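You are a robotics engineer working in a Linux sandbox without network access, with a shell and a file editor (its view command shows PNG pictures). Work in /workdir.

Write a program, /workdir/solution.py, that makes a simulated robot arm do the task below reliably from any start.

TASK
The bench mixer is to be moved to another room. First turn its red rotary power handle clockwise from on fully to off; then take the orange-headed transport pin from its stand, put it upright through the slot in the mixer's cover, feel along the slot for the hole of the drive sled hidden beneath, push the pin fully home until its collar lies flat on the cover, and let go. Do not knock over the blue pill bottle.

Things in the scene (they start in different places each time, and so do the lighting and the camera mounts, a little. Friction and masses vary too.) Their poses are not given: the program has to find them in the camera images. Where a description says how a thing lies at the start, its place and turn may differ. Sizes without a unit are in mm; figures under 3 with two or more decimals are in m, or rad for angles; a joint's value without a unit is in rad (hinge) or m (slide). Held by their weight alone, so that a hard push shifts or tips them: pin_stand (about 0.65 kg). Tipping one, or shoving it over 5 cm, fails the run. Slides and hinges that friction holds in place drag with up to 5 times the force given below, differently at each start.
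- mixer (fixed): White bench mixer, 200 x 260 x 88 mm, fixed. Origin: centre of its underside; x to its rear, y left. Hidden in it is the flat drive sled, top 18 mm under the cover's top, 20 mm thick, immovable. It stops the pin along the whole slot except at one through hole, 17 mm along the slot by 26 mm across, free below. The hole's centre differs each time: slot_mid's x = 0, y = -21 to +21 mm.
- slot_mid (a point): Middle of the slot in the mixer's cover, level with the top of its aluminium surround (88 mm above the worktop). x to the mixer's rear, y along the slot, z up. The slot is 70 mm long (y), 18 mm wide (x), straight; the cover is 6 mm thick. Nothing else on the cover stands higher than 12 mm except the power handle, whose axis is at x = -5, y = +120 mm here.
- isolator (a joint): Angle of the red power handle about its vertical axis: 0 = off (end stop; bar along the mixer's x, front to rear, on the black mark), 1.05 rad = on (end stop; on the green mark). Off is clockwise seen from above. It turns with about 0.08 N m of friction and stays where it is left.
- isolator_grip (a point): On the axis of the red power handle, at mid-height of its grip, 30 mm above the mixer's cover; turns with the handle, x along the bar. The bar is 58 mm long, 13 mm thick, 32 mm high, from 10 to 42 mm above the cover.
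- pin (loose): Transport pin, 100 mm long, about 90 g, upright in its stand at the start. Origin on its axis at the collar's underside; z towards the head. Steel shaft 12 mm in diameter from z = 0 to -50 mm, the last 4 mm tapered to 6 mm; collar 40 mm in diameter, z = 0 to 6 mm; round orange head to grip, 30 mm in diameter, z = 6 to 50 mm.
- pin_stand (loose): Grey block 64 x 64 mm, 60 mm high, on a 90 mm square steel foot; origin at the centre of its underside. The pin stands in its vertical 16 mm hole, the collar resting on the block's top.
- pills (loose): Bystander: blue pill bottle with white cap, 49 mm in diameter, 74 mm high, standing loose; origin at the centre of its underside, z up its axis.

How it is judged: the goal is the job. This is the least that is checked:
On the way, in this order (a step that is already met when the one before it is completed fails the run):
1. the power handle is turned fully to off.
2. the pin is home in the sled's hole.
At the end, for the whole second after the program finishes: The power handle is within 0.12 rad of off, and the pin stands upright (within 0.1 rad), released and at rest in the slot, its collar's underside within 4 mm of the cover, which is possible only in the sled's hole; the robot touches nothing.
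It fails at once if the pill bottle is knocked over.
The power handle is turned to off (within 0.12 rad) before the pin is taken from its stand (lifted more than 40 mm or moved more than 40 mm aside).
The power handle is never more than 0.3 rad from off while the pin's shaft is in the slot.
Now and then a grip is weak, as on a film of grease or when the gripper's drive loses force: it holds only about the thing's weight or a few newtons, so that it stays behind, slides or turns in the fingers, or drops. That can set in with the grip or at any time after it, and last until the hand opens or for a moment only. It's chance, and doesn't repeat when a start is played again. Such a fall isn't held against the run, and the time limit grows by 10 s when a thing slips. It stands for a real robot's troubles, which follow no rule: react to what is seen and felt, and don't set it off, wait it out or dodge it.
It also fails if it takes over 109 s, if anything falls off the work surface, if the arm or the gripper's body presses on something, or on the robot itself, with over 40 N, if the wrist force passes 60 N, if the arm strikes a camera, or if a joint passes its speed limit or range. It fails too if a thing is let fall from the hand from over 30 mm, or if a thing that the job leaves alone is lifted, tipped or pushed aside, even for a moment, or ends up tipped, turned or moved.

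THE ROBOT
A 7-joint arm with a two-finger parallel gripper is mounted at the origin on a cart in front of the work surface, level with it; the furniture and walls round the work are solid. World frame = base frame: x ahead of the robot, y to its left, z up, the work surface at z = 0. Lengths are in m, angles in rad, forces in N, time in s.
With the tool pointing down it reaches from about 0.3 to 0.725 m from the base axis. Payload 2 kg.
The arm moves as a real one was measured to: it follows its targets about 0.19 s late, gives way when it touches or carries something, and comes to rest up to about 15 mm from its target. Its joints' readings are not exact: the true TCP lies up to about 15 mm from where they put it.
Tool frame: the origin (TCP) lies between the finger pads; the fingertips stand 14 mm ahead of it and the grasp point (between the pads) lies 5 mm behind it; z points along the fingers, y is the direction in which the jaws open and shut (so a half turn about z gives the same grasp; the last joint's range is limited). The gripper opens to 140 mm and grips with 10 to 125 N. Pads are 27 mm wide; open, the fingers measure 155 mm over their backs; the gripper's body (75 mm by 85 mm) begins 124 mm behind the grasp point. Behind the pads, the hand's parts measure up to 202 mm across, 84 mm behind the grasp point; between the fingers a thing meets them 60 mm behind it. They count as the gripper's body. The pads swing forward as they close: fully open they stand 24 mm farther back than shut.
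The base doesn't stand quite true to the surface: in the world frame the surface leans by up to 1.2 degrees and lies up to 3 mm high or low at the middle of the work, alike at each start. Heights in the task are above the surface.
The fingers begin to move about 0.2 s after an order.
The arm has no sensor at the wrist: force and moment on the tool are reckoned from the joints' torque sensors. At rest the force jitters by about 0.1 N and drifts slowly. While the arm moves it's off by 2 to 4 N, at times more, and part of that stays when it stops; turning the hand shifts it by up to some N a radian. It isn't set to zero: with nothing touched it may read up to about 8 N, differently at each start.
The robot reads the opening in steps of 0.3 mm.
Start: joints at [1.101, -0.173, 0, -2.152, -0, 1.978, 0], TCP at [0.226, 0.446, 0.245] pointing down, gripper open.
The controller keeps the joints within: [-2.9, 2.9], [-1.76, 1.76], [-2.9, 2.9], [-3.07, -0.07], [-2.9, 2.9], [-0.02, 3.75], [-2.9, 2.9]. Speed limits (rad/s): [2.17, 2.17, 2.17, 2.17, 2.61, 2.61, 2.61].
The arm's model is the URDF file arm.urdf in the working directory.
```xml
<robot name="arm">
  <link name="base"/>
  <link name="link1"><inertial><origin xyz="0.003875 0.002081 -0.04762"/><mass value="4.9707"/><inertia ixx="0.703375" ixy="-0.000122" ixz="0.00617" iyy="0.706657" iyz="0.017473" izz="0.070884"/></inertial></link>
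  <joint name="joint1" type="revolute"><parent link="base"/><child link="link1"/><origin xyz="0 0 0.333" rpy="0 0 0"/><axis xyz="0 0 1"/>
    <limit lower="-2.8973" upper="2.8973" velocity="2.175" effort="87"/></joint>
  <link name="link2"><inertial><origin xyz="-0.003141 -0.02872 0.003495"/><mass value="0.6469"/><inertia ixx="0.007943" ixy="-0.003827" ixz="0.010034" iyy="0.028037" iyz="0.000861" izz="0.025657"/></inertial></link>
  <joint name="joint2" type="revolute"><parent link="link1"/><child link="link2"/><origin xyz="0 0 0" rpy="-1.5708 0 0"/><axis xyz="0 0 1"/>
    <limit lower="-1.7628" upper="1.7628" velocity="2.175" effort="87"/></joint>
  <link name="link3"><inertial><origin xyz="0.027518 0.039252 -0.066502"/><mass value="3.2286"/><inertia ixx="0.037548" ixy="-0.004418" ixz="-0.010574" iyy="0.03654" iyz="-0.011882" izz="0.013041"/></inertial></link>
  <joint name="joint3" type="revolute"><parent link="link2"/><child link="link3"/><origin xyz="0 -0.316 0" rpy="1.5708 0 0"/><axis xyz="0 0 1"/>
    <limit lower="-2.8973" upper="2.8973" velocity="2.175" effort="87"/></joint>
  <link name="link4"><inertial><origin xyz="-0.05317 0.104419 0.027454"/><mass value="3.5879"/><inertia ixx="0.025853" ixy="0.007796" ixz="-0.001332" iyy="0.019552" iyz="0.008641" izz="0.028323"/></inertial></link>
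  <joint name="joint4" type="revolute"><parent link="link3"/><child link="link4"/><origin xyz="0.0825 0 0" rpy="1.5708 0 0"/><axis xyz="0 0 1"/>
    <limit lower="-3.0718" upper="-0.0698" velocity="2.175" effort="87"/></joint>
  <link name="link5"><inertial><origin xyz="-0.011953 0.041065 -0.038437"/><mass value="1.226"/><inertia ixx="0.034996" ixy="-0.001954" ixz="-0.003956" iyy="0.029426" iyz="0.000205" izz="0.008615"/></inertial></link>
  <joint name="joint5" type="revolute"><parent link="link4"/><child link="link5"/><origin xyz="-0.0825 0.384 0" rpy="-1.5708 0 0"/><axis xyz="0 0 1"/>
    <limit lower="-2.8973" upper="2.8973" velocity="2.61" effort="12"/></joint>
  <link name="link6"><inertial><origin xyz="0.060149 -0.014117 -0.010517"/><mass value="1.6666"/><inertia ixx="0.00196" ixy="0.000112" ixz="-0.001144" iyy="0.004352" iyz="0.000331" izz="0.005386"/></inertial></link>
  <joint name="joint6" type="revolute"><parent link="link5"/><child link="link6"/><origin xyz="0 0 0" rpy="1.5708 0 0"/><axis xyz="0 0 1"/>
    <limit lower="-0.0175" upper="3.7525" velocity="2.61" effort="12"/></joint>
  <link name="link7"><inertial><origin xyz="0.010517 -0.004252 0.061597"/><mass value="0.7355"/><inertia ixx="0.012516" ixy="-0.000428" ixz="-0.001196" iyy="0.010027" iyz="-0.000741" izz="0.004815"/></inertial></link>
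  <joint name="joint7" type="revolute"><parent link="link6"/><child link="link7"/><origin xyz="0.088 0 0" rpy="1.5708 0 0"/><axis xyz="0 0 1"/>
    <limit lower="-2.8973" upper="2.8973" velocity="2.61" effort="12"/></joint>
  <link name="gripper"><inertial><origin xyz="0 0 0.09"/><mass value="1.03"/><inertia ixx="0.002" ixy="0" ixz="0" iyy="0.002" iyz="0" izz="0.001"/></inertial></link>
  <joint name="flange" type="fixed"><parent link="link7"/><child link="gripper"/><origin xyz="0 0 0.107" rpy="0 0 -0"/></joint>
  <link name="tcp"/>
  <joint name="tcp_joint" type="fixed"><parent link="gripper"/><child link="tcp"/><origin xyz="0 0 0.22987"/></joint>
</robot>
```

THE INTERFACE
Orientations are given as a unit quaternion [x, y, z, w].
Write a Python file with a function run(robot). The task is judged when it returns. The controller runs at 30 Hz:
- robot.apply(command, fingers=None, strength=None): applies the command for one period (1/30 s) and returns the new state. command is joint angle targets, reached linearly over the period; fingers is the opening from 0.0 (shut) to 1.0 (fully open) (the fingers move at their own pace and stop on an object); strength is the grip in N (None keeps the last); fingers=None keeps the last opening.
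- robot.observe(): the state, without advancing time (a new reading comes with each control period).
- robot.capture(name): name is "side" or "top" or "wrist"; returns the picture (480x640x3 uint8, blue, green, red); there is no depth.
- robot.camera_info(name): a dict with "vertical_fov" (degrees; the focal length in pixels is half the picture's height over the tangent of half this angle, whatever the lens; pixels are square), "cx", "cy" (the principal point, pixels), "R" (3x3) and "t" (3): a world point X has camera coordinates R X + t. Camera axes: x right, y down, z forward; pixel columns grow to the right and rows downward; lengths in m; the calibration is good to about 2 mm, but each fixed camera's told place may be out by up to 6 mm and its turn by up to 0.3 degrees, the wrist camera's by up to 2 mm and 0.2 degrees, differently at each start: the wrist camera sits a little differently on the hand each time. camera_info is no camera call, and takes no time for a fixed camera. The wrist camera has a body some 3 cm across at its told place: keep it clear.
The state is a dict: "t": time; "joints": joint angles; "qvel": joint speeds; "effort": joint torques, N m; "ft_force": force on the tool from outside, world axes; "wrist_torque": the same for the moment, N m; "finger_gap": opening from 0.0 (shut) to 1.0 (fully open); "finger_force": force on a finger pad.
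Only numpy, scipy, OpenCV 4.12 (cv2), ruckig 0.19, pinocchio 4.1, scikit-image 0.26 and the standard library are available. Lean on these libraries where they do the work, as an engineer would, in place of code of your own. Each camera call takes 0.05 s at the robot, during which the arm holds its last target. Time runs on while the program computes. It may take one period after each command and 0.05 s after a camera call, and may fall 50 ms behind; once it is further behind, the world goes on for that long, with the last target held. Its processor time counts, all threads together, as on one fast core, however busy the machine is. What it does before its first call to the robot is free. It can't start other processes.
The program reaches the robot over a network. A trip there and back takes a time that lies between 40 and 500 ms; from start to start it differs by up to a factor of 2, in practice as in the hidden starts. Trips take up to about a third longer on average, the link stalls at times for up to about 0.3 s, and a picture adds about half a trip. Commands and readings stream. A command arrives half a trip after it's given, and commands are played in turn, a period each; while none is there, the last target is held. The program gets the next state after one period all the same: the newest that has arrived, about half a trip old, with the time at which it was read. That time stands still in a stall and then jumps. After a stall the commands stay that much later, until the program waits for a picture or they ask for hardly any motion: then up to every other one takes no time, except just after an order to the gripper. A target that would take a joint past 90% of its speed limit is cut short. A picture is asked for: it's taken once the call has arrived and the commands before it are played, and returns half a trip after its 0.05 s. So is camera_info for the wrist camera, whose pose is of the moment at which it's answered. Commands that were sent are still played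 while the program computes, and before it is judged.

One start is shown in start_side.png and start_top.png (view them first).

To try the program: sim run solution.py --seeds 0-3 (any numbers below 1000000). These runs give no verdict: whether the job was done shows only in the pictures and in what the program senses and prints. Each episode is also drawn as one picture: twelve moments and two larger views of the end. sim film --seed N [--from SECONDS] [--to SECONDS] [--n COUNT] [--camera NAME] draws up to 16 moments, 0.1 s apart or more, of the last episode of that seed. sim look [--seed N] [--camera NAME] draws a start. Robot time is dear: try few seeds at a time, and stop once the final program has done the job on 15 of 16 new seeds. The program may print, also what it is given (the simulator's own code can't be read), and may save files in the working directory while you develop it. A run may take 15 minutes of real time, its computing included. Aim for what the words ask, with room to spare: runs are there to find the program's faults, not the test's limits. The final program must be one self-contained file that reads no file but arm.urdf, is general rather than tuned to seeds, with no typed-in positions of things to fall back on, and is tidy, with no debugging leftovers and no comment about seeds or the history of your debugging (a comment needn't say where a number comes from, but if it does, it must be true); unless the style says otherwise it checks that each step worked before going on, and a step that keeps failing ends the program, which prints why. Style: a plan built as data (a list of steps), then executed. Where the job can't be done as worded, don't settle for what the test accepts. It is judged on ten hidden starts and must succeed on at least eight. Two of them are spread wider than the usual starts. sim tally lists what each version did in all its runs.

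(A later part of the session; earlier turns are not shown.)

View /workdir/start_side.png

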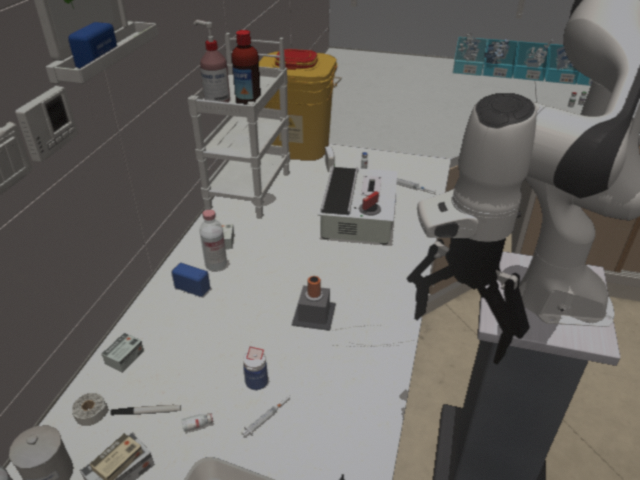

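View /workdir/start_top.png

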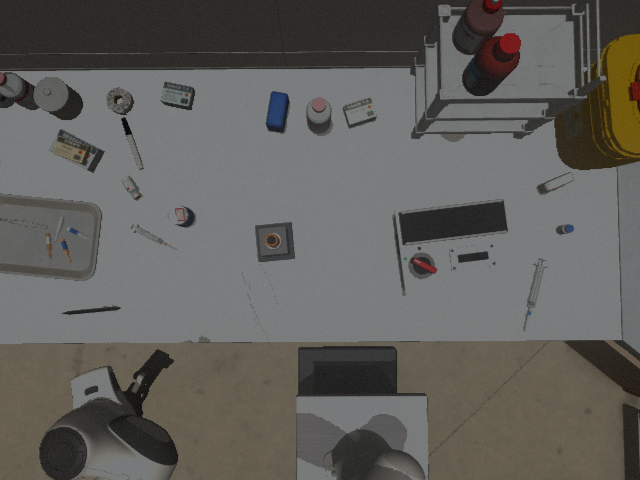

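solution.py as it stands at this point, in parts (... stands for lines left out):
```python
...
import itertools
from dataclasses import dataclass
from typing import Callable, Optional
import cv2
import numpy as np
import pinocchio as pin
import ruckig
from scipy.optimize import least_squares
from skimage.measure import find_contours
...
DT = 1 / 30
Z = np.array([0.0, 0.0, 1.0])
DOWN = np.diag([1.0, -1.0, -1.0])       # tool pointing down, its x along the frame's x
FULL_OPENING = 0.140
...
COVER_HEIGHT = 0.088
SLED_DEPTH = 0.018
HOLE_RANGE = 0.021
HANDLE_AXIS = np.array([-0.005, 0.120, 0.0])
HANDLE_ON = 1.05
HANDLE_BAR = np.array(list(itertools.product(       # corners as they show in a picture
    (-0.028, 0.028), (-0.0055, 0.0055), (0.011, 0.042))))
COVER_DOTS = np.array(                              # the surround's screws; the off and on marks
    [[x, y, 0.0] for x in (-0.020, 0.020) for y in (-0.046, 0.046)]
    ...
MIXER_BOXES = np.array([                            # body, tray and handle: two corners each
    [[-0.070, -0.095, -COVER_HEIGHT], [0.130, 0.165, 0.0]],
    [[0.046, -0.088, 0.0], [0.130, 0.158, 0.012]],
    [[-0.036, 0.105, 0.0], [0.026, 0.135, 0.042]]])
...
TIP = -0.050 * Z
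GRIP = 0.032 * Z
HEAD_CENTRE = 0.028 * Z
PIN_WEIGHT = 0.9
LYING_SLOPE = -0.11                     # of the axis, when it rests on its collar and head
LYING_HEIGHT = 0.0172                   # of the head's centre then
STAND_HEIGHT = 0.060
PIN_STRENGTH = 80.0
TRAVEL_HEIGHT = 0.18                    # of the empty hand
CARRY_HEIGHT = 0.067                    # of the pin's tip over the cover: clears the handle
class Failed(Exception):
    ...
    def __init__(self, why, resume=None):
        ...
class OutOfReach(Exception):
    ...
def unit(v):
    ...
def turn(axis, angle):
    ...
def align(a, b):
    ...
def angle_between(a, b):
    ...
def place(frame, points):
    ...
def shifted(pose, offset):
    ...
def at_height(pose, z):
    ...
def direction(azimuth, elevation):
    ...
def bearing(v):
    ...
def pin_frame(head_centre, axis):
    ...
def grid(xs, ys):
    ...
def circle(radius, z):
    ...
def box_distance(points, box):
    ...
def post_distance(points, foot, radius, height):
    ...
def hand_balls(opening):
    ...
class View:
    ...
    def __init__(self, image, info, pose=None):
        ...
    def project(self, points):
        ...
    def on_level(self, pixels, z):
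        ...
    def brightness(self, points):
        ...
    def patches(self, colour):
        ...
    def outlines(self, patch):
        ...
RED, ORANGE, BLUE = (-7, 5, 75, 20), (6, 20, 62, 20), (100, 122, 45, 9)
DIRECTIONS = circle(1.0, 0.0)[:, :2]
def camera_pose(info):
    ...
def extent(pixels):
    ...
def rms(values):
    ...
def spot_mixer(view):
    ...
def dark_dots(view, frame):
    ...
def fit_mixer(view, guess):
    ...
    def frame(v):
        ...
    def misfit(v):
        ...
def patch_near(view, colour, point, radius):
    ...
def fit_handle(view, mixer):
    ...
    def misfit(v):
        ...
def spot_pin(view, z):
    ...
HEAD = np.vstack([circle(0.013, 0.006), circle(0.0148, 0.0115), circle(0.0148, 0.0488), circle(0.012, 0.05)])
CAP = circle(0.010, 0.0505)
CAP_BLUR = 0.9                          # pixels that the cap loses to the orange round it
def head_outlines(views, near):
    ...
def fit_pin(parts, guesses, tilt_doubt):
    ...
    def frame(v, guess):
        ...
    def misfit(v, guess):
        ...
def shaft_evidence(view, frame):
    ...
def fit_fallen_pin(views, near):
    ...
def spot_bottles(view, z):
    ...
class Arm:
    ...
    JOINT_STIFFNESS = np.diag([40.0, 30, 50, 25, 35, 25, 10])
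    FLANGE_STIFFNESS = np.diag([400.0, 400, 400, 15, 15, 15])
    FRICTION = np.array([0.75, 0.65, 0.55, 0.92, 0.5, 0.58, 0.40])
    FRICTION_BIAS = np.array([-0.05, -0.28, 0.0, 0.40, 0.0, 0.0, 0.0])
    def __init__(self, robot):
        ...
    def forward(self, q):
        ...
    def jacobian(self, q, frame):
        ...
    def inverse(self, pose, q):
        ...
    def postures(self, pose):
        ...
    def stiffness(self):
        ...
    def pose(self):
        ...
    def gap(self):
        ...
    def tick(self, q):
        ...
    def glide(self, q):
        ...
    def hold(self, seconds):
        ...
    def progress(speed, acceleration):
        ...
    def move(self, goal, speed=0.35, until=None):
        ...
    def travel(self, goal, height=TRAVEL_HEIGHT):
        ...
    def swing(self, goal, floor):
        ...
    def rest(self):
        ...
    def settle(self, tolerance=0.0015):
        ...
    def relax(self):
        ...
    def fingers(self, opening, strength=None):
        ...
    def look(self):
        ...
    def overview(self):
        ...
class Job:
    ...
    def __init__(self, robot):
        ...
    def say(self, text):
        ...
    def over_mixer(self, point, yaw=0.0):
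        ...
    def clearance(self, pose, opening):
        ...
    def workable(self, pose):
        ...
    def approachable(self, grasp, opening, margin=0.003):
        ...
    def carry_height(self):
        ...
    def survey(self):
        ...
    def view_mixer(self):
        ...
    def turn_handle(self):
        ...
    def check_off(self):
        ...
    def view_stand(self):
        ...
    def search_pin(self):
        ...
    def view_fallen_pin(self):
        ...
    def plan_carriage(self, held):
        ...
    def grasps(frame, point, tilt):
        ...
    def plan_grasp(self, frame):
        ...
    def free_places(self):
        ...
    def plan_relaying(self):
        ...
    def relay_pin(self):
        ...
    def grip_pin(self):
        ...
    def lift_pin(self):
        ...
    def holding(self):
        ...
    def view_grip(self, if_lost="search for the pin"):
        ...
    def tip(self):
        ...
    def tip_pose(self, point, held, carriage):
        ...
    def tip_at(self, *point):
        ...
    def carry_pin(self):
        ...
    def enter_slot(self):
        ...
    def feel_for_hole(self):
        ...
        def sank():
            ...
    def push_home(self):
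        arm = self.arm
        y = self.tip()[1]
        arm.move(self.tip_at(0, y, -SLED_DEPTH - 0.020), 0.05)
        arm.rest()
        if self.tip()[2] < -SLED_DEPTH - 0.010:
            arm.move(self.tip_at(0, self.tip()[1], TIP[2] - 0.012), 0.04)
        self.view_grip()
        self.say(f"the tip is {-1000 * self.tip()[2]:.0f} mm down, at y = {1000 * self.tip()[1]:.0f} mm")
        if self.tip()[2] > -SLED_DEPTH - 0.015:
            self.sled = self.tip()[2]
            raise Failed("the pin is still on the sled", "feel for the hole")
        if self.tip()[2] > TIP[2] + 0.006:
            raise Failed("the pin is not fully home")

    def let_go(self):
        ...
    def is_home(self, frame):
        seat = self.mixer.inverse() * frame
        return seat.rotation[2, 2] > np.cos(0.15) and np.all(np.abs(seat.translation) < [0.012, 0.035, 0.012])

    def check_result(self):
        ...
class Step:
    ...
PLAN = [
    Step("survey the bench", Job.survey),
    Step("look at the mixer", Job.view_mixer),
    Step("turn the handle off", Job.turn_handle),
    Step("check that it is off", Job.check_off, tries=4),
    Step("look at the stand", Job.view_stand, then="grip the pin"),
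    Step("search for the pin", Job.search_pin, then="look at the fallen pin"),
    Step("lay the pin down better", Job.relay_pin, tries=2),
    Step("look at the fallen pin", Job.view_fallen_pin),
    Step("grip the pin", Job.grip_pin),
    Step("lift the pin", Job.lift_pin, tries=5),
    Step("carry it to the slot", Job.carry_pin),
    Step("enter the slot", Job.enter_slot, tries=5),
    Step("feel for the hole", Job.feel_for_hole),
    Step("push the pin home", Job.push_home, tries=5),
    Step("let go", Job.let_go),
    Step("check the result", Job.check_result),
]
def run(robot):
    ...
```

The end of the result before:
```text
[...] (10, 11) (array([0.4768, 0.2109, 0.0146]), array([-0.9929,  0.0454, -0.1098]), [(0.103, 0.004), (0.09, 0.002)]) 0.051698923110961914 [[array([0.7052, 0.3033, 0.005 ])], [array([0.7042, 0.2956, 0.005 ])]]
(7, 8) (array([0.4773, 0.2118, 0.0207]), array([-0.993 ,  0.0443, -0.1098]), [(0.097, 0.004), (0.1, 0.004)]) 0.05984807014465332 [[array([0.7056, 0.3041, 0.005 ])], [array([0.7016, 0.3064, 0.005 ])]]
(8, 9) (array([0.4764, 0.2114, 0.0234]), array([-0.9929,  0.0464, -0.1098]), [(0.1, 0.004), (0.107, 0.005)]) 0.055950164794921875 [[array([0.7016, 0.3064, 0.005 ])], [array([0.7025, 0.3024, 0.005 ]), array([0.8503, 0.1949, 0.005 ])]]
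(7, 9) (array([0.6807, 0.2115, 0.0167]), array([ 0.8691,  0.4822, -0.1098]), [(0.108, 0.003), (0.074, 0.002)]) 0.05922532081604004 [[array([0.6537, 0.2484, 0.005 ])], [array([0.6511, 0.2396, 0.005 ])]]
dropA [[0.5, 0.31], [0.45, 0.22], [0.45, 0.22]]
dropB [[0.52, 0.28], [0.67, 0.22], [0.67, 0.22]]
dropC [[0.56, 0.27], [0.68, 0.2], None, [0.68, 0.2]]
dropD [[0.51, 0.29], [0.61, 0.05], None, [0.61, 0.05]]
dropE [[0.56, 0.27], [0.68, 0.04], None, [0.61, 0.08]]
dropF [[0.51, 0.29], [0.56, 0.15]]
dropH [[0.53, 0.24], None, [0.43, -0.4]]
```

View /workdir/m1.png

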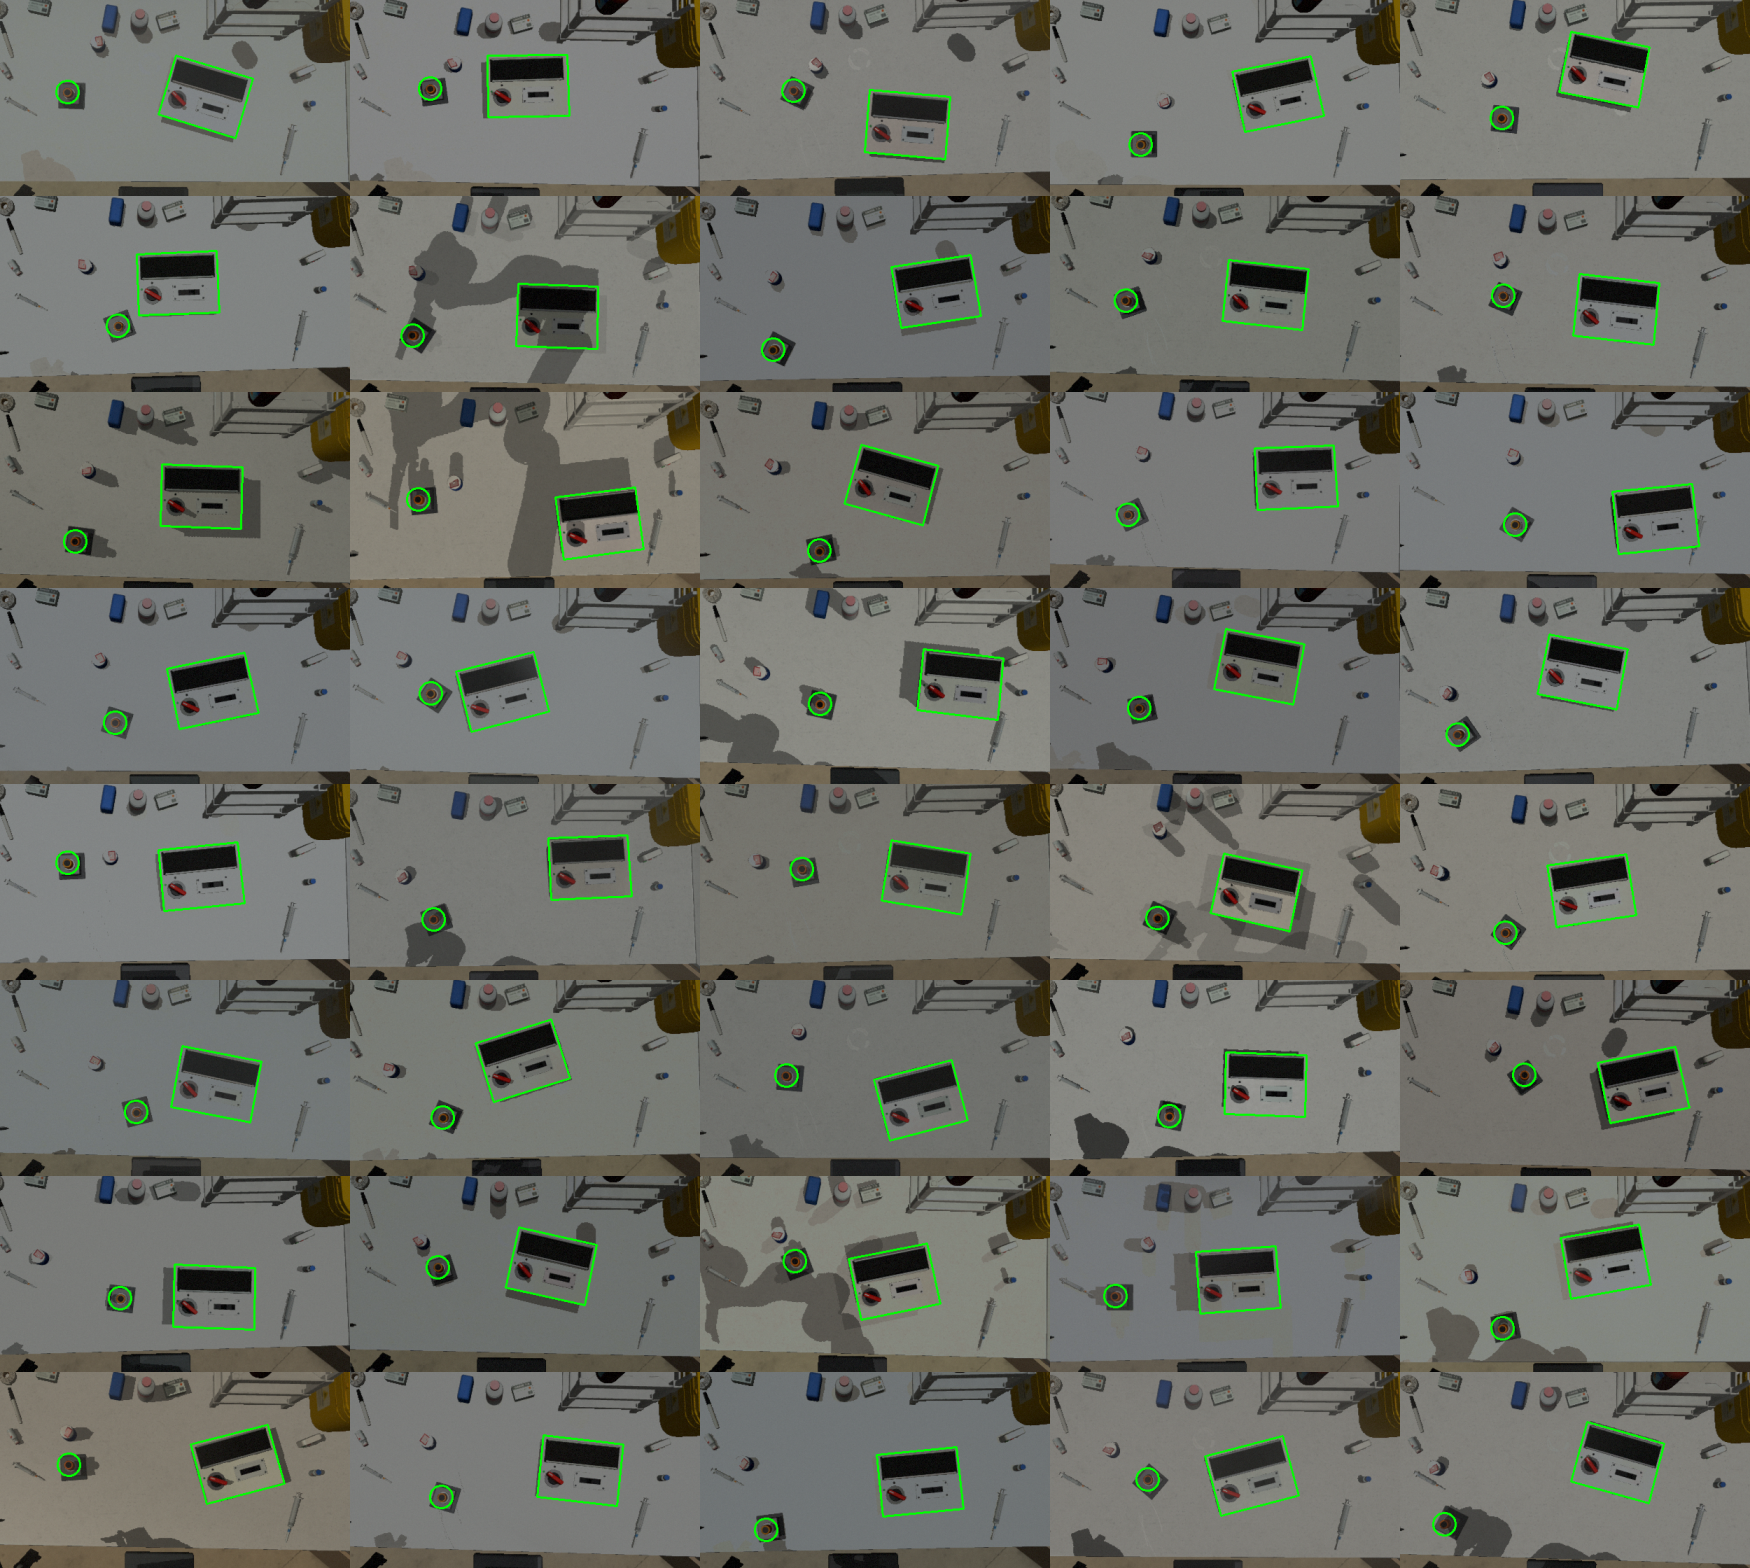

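```bash
cd /workdir; python3 - <<'E'
s=open('solution.py').read()
def rep(a,b,n=1):
    global s
    assert s.count(a)==n,(a,s.count(a))
    s=s.replace(a,b)
rep("TIP[2] + 0.006:","TIP[2] + 0.008:")
rep('''        seat = self.mixer.inverse() * frame
        return seat.rotation[2, 2] > np.cos(0.15) and np.all(np.abs(seat.translation) < [0.012, 0.035, 0.012])
''','''        """Whether the pin is upright in the slot and far below the 32 mm at which the sled stops it."""
        seat = self.mixer.inverse() * frame
        x, y, z = seat.translation
        return seat.rotation[2, 2] > np.cos(0.15) and abs(x) < 0.012 and abs(y) < 0.035 and -0.02 < z < 0.012
''')
open('solution.py','w').write(s)
E
md5sum solution.py; for r in 3000-3003 3004-3007 3008-3011 3012-3015; do sim run solution.py --seeds $r | grep -Ev "s  (survey|look at the mixer|turn the|check that|look at the stand|grip the pin|lift the|carry it|enter the|feel for|push the|let go|check the res)|printed|drawn"; done
```

```text
8762552526e5d203ab85a2cf961af6aa  solution.py
seed 3000: ran (42.65 s, 0.1 s of it while the program computed)
  peaks (forces smoothed over 0.04 s; joint_speed as a share of its limit): {'wrist_N': 8.43, 'joint_speed': 0.44}
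      3.9 s  the handle is at 0.97 rad
     14.4 s  the handle is at -0.01 rad
     21.6 s  the grip feels weak: gripping again
     37.9 s  the tip is 51 mm down, at y = -15 mm
     41.3 s  the pin is seen at [  3. -17.  -8.] mm from the slot's middle, 0.01 rad from upright
     41.3 s  done
seed 3001: ran (45.81 s, 0.1 s of it while the program computed)
  peaks (forces smoothed over 0.04 s; joint_speed as a share of its limit): {'wrist_N': 7.42, 'joint_speed': 0.45}
      3.9 s  the handle is at 0.96 rad
     15.3 s  the handle is at -0.02 rad
     41.1 s  the tip is 52 mm down, at y = 7 mm
     44.4 s  the pin is seen at [ 3.  5. -3.] mm from the slot's middle, 0.01 rad from upright
     44.4 s  done
seed 3002: ran (47.01 s, 0.12 s of it while the program computed)
  peaks (forces smoothed over 0.04 s; joint_speed as a share of its limit): {'wrist_N': 8.28, 'joint_speed': 0.45}
      4.1 s  the handle is at 0.99 rad
     14.9 s  the handle is at -0.01 rad
     42.3 s  the tip is 51 mm down, at y = 16 mm
     45.6 s  the pin is seen at [ 3. 14. -5.] mm from the slot's middle, 0.01 rad from upright
     45.6 s  done
seed 3003: ran (46.24 s, 0.1 s of it while the program computed)
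  peaks (forces smoothed over 0.04 s; joint_speed as a share of its limit): {'wrist_N': 8.53, 'joint_speed': 0.46}
      4.0 s  the handle is at 0.98 rad
     15.4 s  the handle is at -0.01 rad
     41.7 s  the tip is 51 mm down, at y = 8 mm
     44.8 s  the pin is seen at [ 2.  6. -2.] mm from the slot's middle, 0.03 rad from upright
     44.8 s  done
4 run
seed 3004: ran (42.06 s, 0.07 s of it while the program computed)
  peaks (forces smoothed over 0.04 s; joint_speed as a share of its limit): {'wrist_N': 10.68, 'joint_speed': 0.46}
      3.9 s  the handle is at 0.97 rad
     14.5 s  the handle is at -0.01 rad
     37.2 s  the tip is 53 mm down, at y = -15 mm
     40.6 s  the pin is seen at [  2. -16.  -6.] mm from the slot's middle, 0.01 rad from upright
     40.6 s  done
seed 3005: ran (45.44 s, 0.08 s of it while the program computed)
  peaks (forces smoothed over 0.04 s; joint_speed as a share of its limit): {'wrist_N': 9.19, 'joint_speed': 0.42}
      3.8 s  the handle is at 0.93 rad
     15.0 s  the handle is at -0.01 rad
     40.4 s  the tip is 51 mm down, at y = 14 mm
     44.0 s  the pin is seen at [ 2. 12. -4.] mm from the slot's middle, 0.01 rad from upright
     44.0 s  done
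seed 3006: ran (41.84 s, 0.08 s of it while the program computed)
  peaks (forces smoothed over 0.04 s; joint_speed as a share of its limit): {'wrist_N': 12.31, 'joint_speed': 0.45}
      3.8 s  the handle is at 0.98 rad
     13.9 s  the handle is at -0.01 rad
     37.2 s  the tip is 52 mm down, at y = -5 mm
     40.5 s  the pin is seen at [ 3. -6. -5.] mm from the slot's middle, 0.02 rad from upright
     40.5 s  done
seed 3007: ran (42.14 s, 0.06 s of it while the program computed)
  peaks (forces smoothed over 0.04 s; joint_speed as a share of its limit): {'wrist_N': 8.01, 'joint_speed': 0.44}
      3.6 s  the handle is at 0.96 rad
     14.0 s  the handle is at -0.02 rad
     37.7 s  the tip is 51 mm down, at y = 8 mm
     40.8 s  the pin is seen at [ 2.  6. -2.] mm from the slot's middle, 0.01 rad from upright
     40.8 s  done
4 run
seed 3008: ran (48.28 s, 0.07 s of it while the program computed)
  peaks (forces smoothed over 0.04 s; joint_speed as a share of its limit): {'wrist_N': 8.04, 'joint_speed': 0.42}
      4.2 s  the handle is at 0.89 rad
     15.7 s  the handle is at -0.01 rad
     43.2 s  the tip is 51 mm down, at y = 9 mm
     46.8 s  the pin is seen at [ 2.  8. -2.] mm from the slot's middle, 0.01 rad from upright
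     46.8 s  done
seed 3009: ran (56.3 s, 0.08 s of it while the program computed)
  peaks (forces smoothed over 0.04 s; joint_speed as a share of its limit): {'wrist_N': 11.55, 'joint_speed': 0.44}
      4.2 s  the handle is at 0.92 rad
     15.2 s  the handle is at -0.02 rad
     24.9 s  failed: the pin is not in the fingers
     31.7 s  the grip feels weak: gripping again
     51.7 s  the tip is 50 mm down, at y = 14 mm
     54.9 s  the pin is seen at [ 3. 14. -5.] mm from the slot's middle, 0.00 rad from upright
     54.9 s  done
seed 3010: ran (48.13 s, 0.07 s of it while the program computed)
  peaks (forces smoothed over 0.04 s; joint_speed as a share of its limit): {'wrist_N': 12.26, 'joint_speed': 0.45}
      4.6 s  the handle is at 0.98 rad
     16.2 s  the handle is at -0.02 rad
     42.9 s  the tip is 52 mm down, at y = -13 mm
     46.7 s  the pin is seen at [  3. -15.  -3.] mm from the slot's middle, 0.02 rad from upright
     46.7 s  done
seed 3011: ran (46.08 s, 0.08 s of it while the program computed)
  peaks (forces smoothed over 0.04 s; joint_speed as a share of its limit): {'wrist_N': 7.25, 'joint_speed': 0.45}
      4.4 s  the handle is at 1.01 rad
     16.7 s  the handle is at -0.01 rad
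     41.0 s  the tip is 50 mm down, at y = -21 mm
     44.6 s  the pin is seen at [  3. -22.  -7.] mm from the slot's middle, 0.01 rad from upright
     44.6 s  done
4 run
seed 3012: ran (45.63 s, 0.07 s of it while the program computed)
  peaks (forces smoothed over 0.04 s; joint_speed as a share of its limit): {'wrist_N': 12.35, 'joint_speed': 0.42}
      4.0 s  the handle is at 0.91 rad
     14.8 s  the handle is at -0.01 rad
     40.7 s  the tip is 51 mm down, at y = 6 mm
     44.2 s  the pin is seen at [ 3.  4. -4.] mm from the slot's middle, 0.01 rad from upright
     44.2 s  done
seed 3013: ran (41.88 s, 0.07 s of it while the program computed)
  peaks (forces smoothed over 0.04 s; joint_speed as a share of its limit): {'wrist_N': 12.56, 'joint_speed': 0.43}
      3.8 s  the handle is at 0.94 rad
     14.1 s  the handle is at -0.02 rad
     37.2 s  the tip is 51 mm down, at y = -11 mm
     40.5 s  the pin is seen at [  3. -12.  -2.] mm from the slot's middle, 0.02 rad from upright
     40.5 s  done
seed 3014: ran (46.27 s, 0.08 s of it while the program computed)
  peaks (forces smoothed over 0.04 s; joint_speed as a share of its limit): {'wrist_N': 7.24, 'joint_speed': 0.49}
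      4.2 s  the handle is at 0.98 rad
     15.4 s  the handle is at -0.01 rad
     41.6 s  the tip is 50 mm down, at y = 13 mm
     44.9 s  the pin is seen at [-2. 12. -0.] mm from the slot's middle, 0.01 rad from upright
     44.9 s  done
seed 3015: ran (48.84 s, 0.08 s of it while the program computed)
  peaks (forces smoothed over 0.04 s; joint_speed as a share of its limit): {'wrist_N': 9.08, 'joint_speed': 0.45}
      4.1 s  the handle is at 1.02 rad
     16.1 s  the handle is at -0.01 rad
     43.8 s  the tip is 51 mm down, at y = 14 mm
     47.4 s  the pin is seen at [ 3. 12. -4.] mm from the slot's middle, 0.00 rad from upright
     47.4 s  done
4 run
```

```bash
cd /workdir; python3 - <<'E'
import cv2,numpy as np,glob
W=[];T=[]
for s in range(3000,3016):
    im=cv2.imread(sorted(glob.glob(f'pics/film_*_{s}.png'))[-1]);w=im[800:930,200:460].copy();cv2.putText(w,str(s),(3,16),0,.6,(0,0,255),2)
    a=im[60:200,70:200];b=im[510:650,970:1100]
    W.append(cv2.resize(np.vstack([w,np.hstack([a,b])]),None,fx=1.6,fy=1.6,interpolation=cv2.INTER_CUBIC))
cv2.imwrite('m1.png',np.vstack([np.hstack(W[i:i+4]) for i in range(0,16,4)]))
E
sim tally | tail -25; grep -nE "seed|debug|open\(|imwrite" solution.py; awk 'length>118' solution.py; wc -l solution.py; mv probe*.py rec.py drop.py a.png b.png m2.png dev/; rm -rf __pycache__; md5sum solution.py
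```

View /workdir/m1.png

```text
version 1, probe0.py: 1 runs, on seeds 0; peak wrist force 0 N, highest fall 0 mm, largest shift of a thing to be left alone 0 mm
version 2, probe1.py: 1 runs, on seeds 0; peak wrist force 1 N, highest fall 0 mm, largest shift of a thing to be left alone 0 mm
version 3, rec.py: 2 runs, on seeds 0-1; peak wrist force 23 N, highest fall 0 mm, largest shift of a thing to be left alone 0 mm
version 4, probe2.py: 1 runs, on seeds 0; peak wrist force 15 N, highest fall 0 mm, largest shift of a thing to be left alone 0 mm
version 5, rec.py: 4 runs, on seeds 2-4,2000; peak wrist force 11 N, highest fall 0 mm, largest shift of a thing to be left alone 0 mm
version 6, probe3.py: 2 runs, on seeds 4-5; peak wrist force 4 N, highest fall 121 mm, largest shift of a thing to be left alone 0 mm
version 7, drop.py: 9 runs, on seeds 6-11; peak wrist force 13 N, highest fall 120 mm, largest shift of a thing to be left alone 1 mm
version 8, solution.py: 16 runs, on seeds 106,111,115-116,2000-2011; peak wrist force 14 N, highest fall 0 mm, largest shift of a thing to be left alone 0 mm
version 9, solution.py as it stands: 16 runs, on seeds 3000-3015; peak wrist force 13 N, highest fall 18 mm, largest shift of a thing to be left alone 0 mm
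1054 solution.py
8762552526e5d203ab85a2cf961af6aa  solution.py
```

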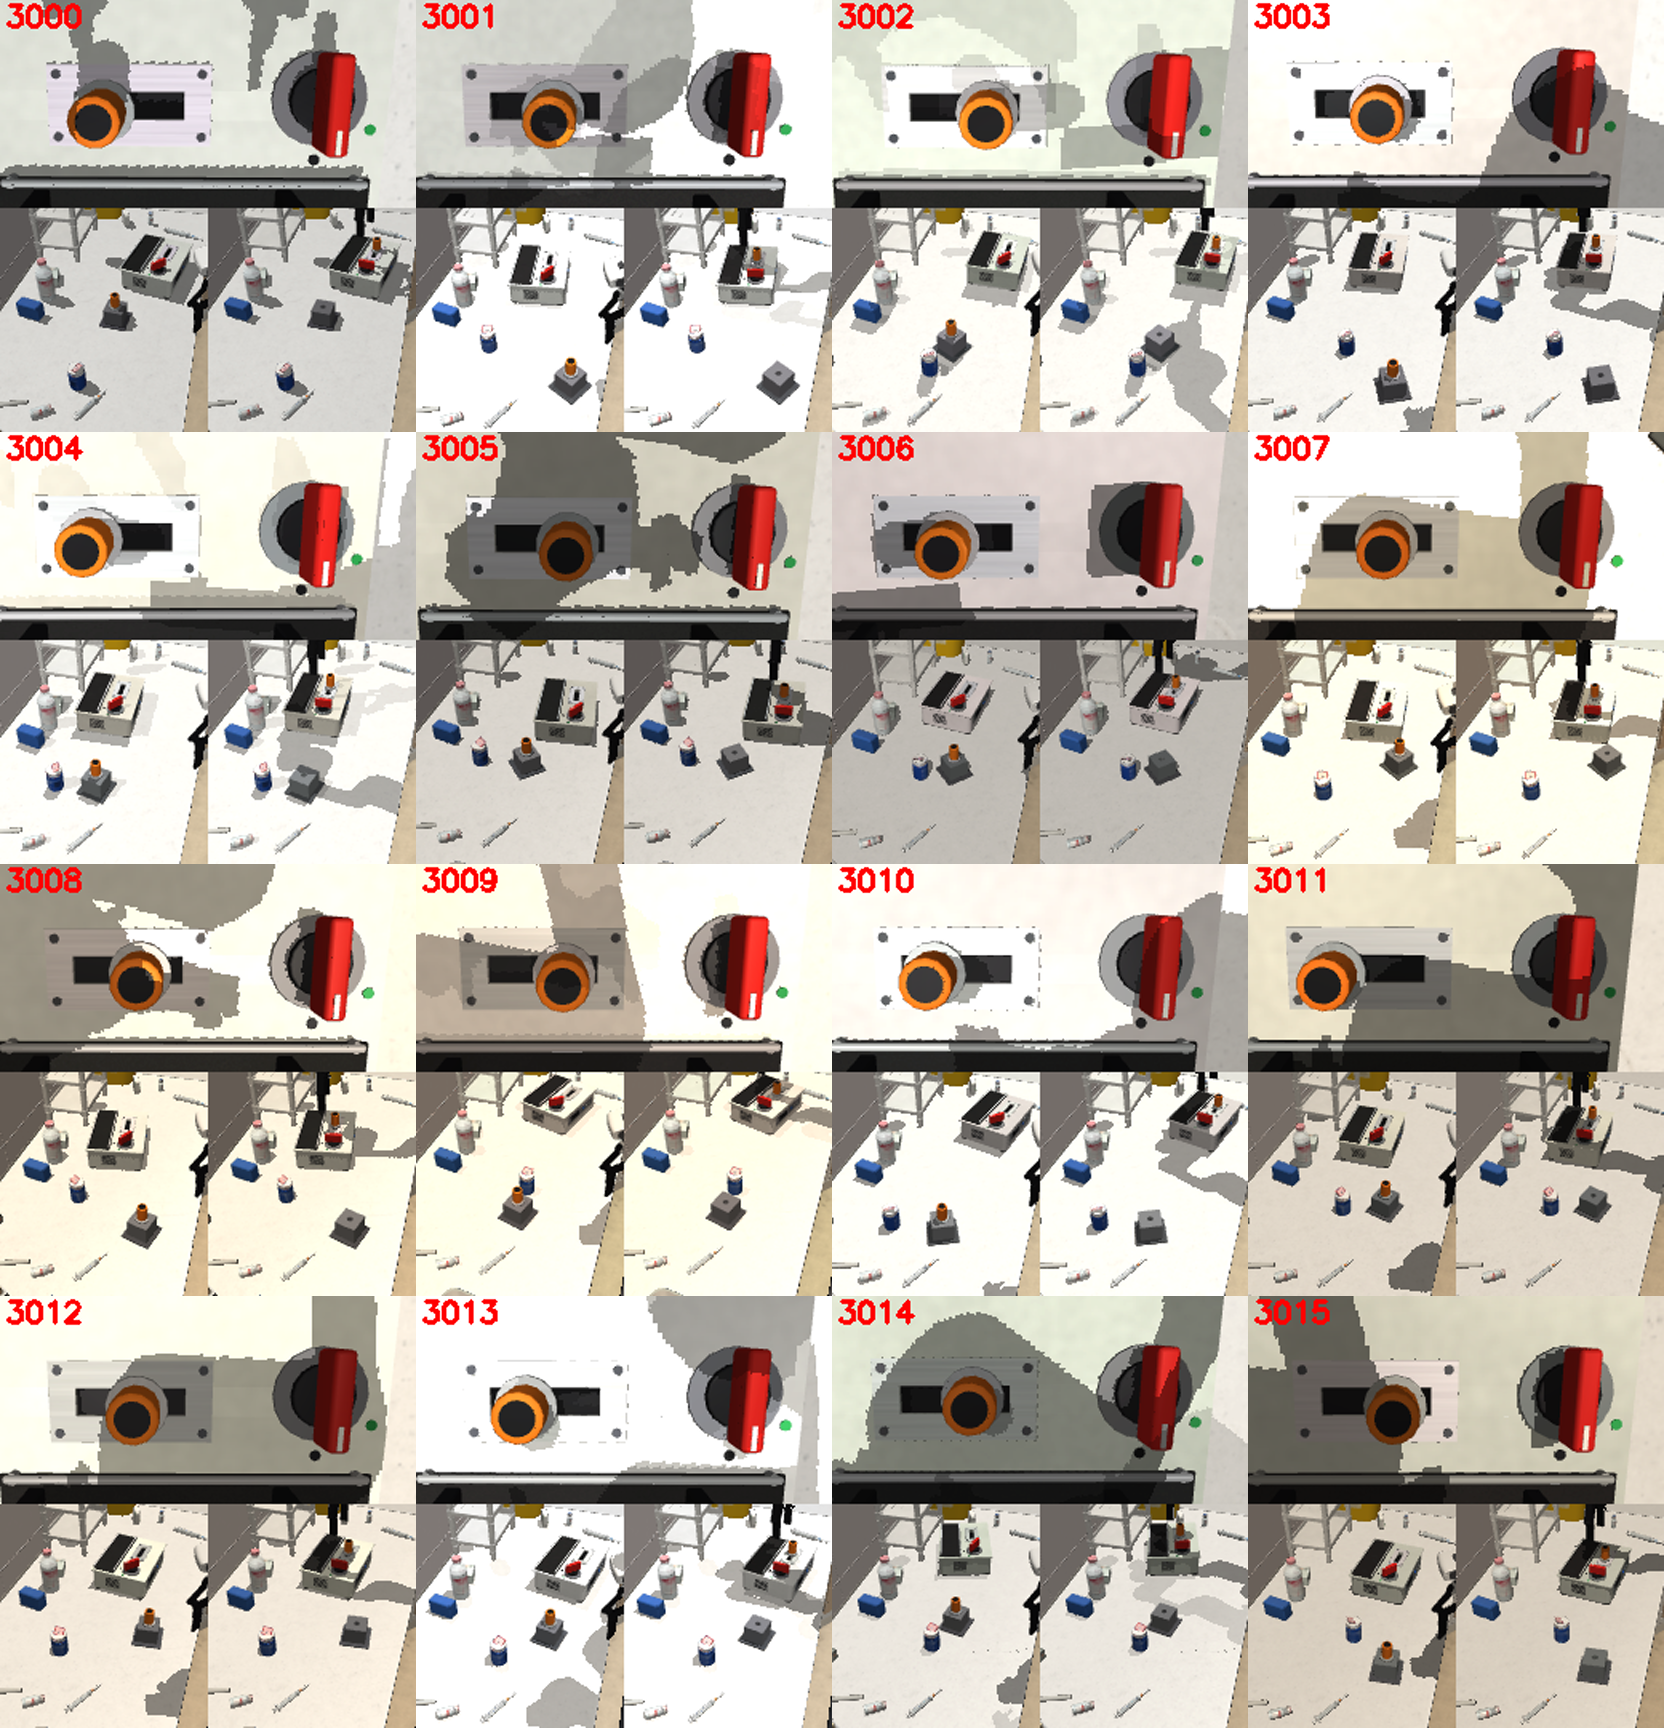

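```bash
cd /workdir; python3 -B - <<'E'
import ast,collections,re
s=open('solution.py').read();t=ast.parse(s)
n=[x.name for x in ast.walk(t) if isinstance(x,(ast.FunctionDef,ast.ClassDef))]
print('dups',[k for k,v in collections.Counter(n).items() if v>1])
print('unused',[k for k in set(n)|set(re.findall(r'\b[A-Z_]{3,}\b',s)) if len(re.findall(r'\b'+k+r'\b',s))<2])
print(len(s.splitlines()))
E
ls
```

```text
dups ['__init__', 'frame', 'misfit']
unused ['INTER_LINEAR', 'CC_STAT_AREA', 'MORPH_ELLIPSE', 'LOCAL_WORLD_ALIGNED', 'BORDER_REPLICATE']
1054
arm.urdf
dev
m1.png
pics
solution.py
start_side.png
start_top.png
```

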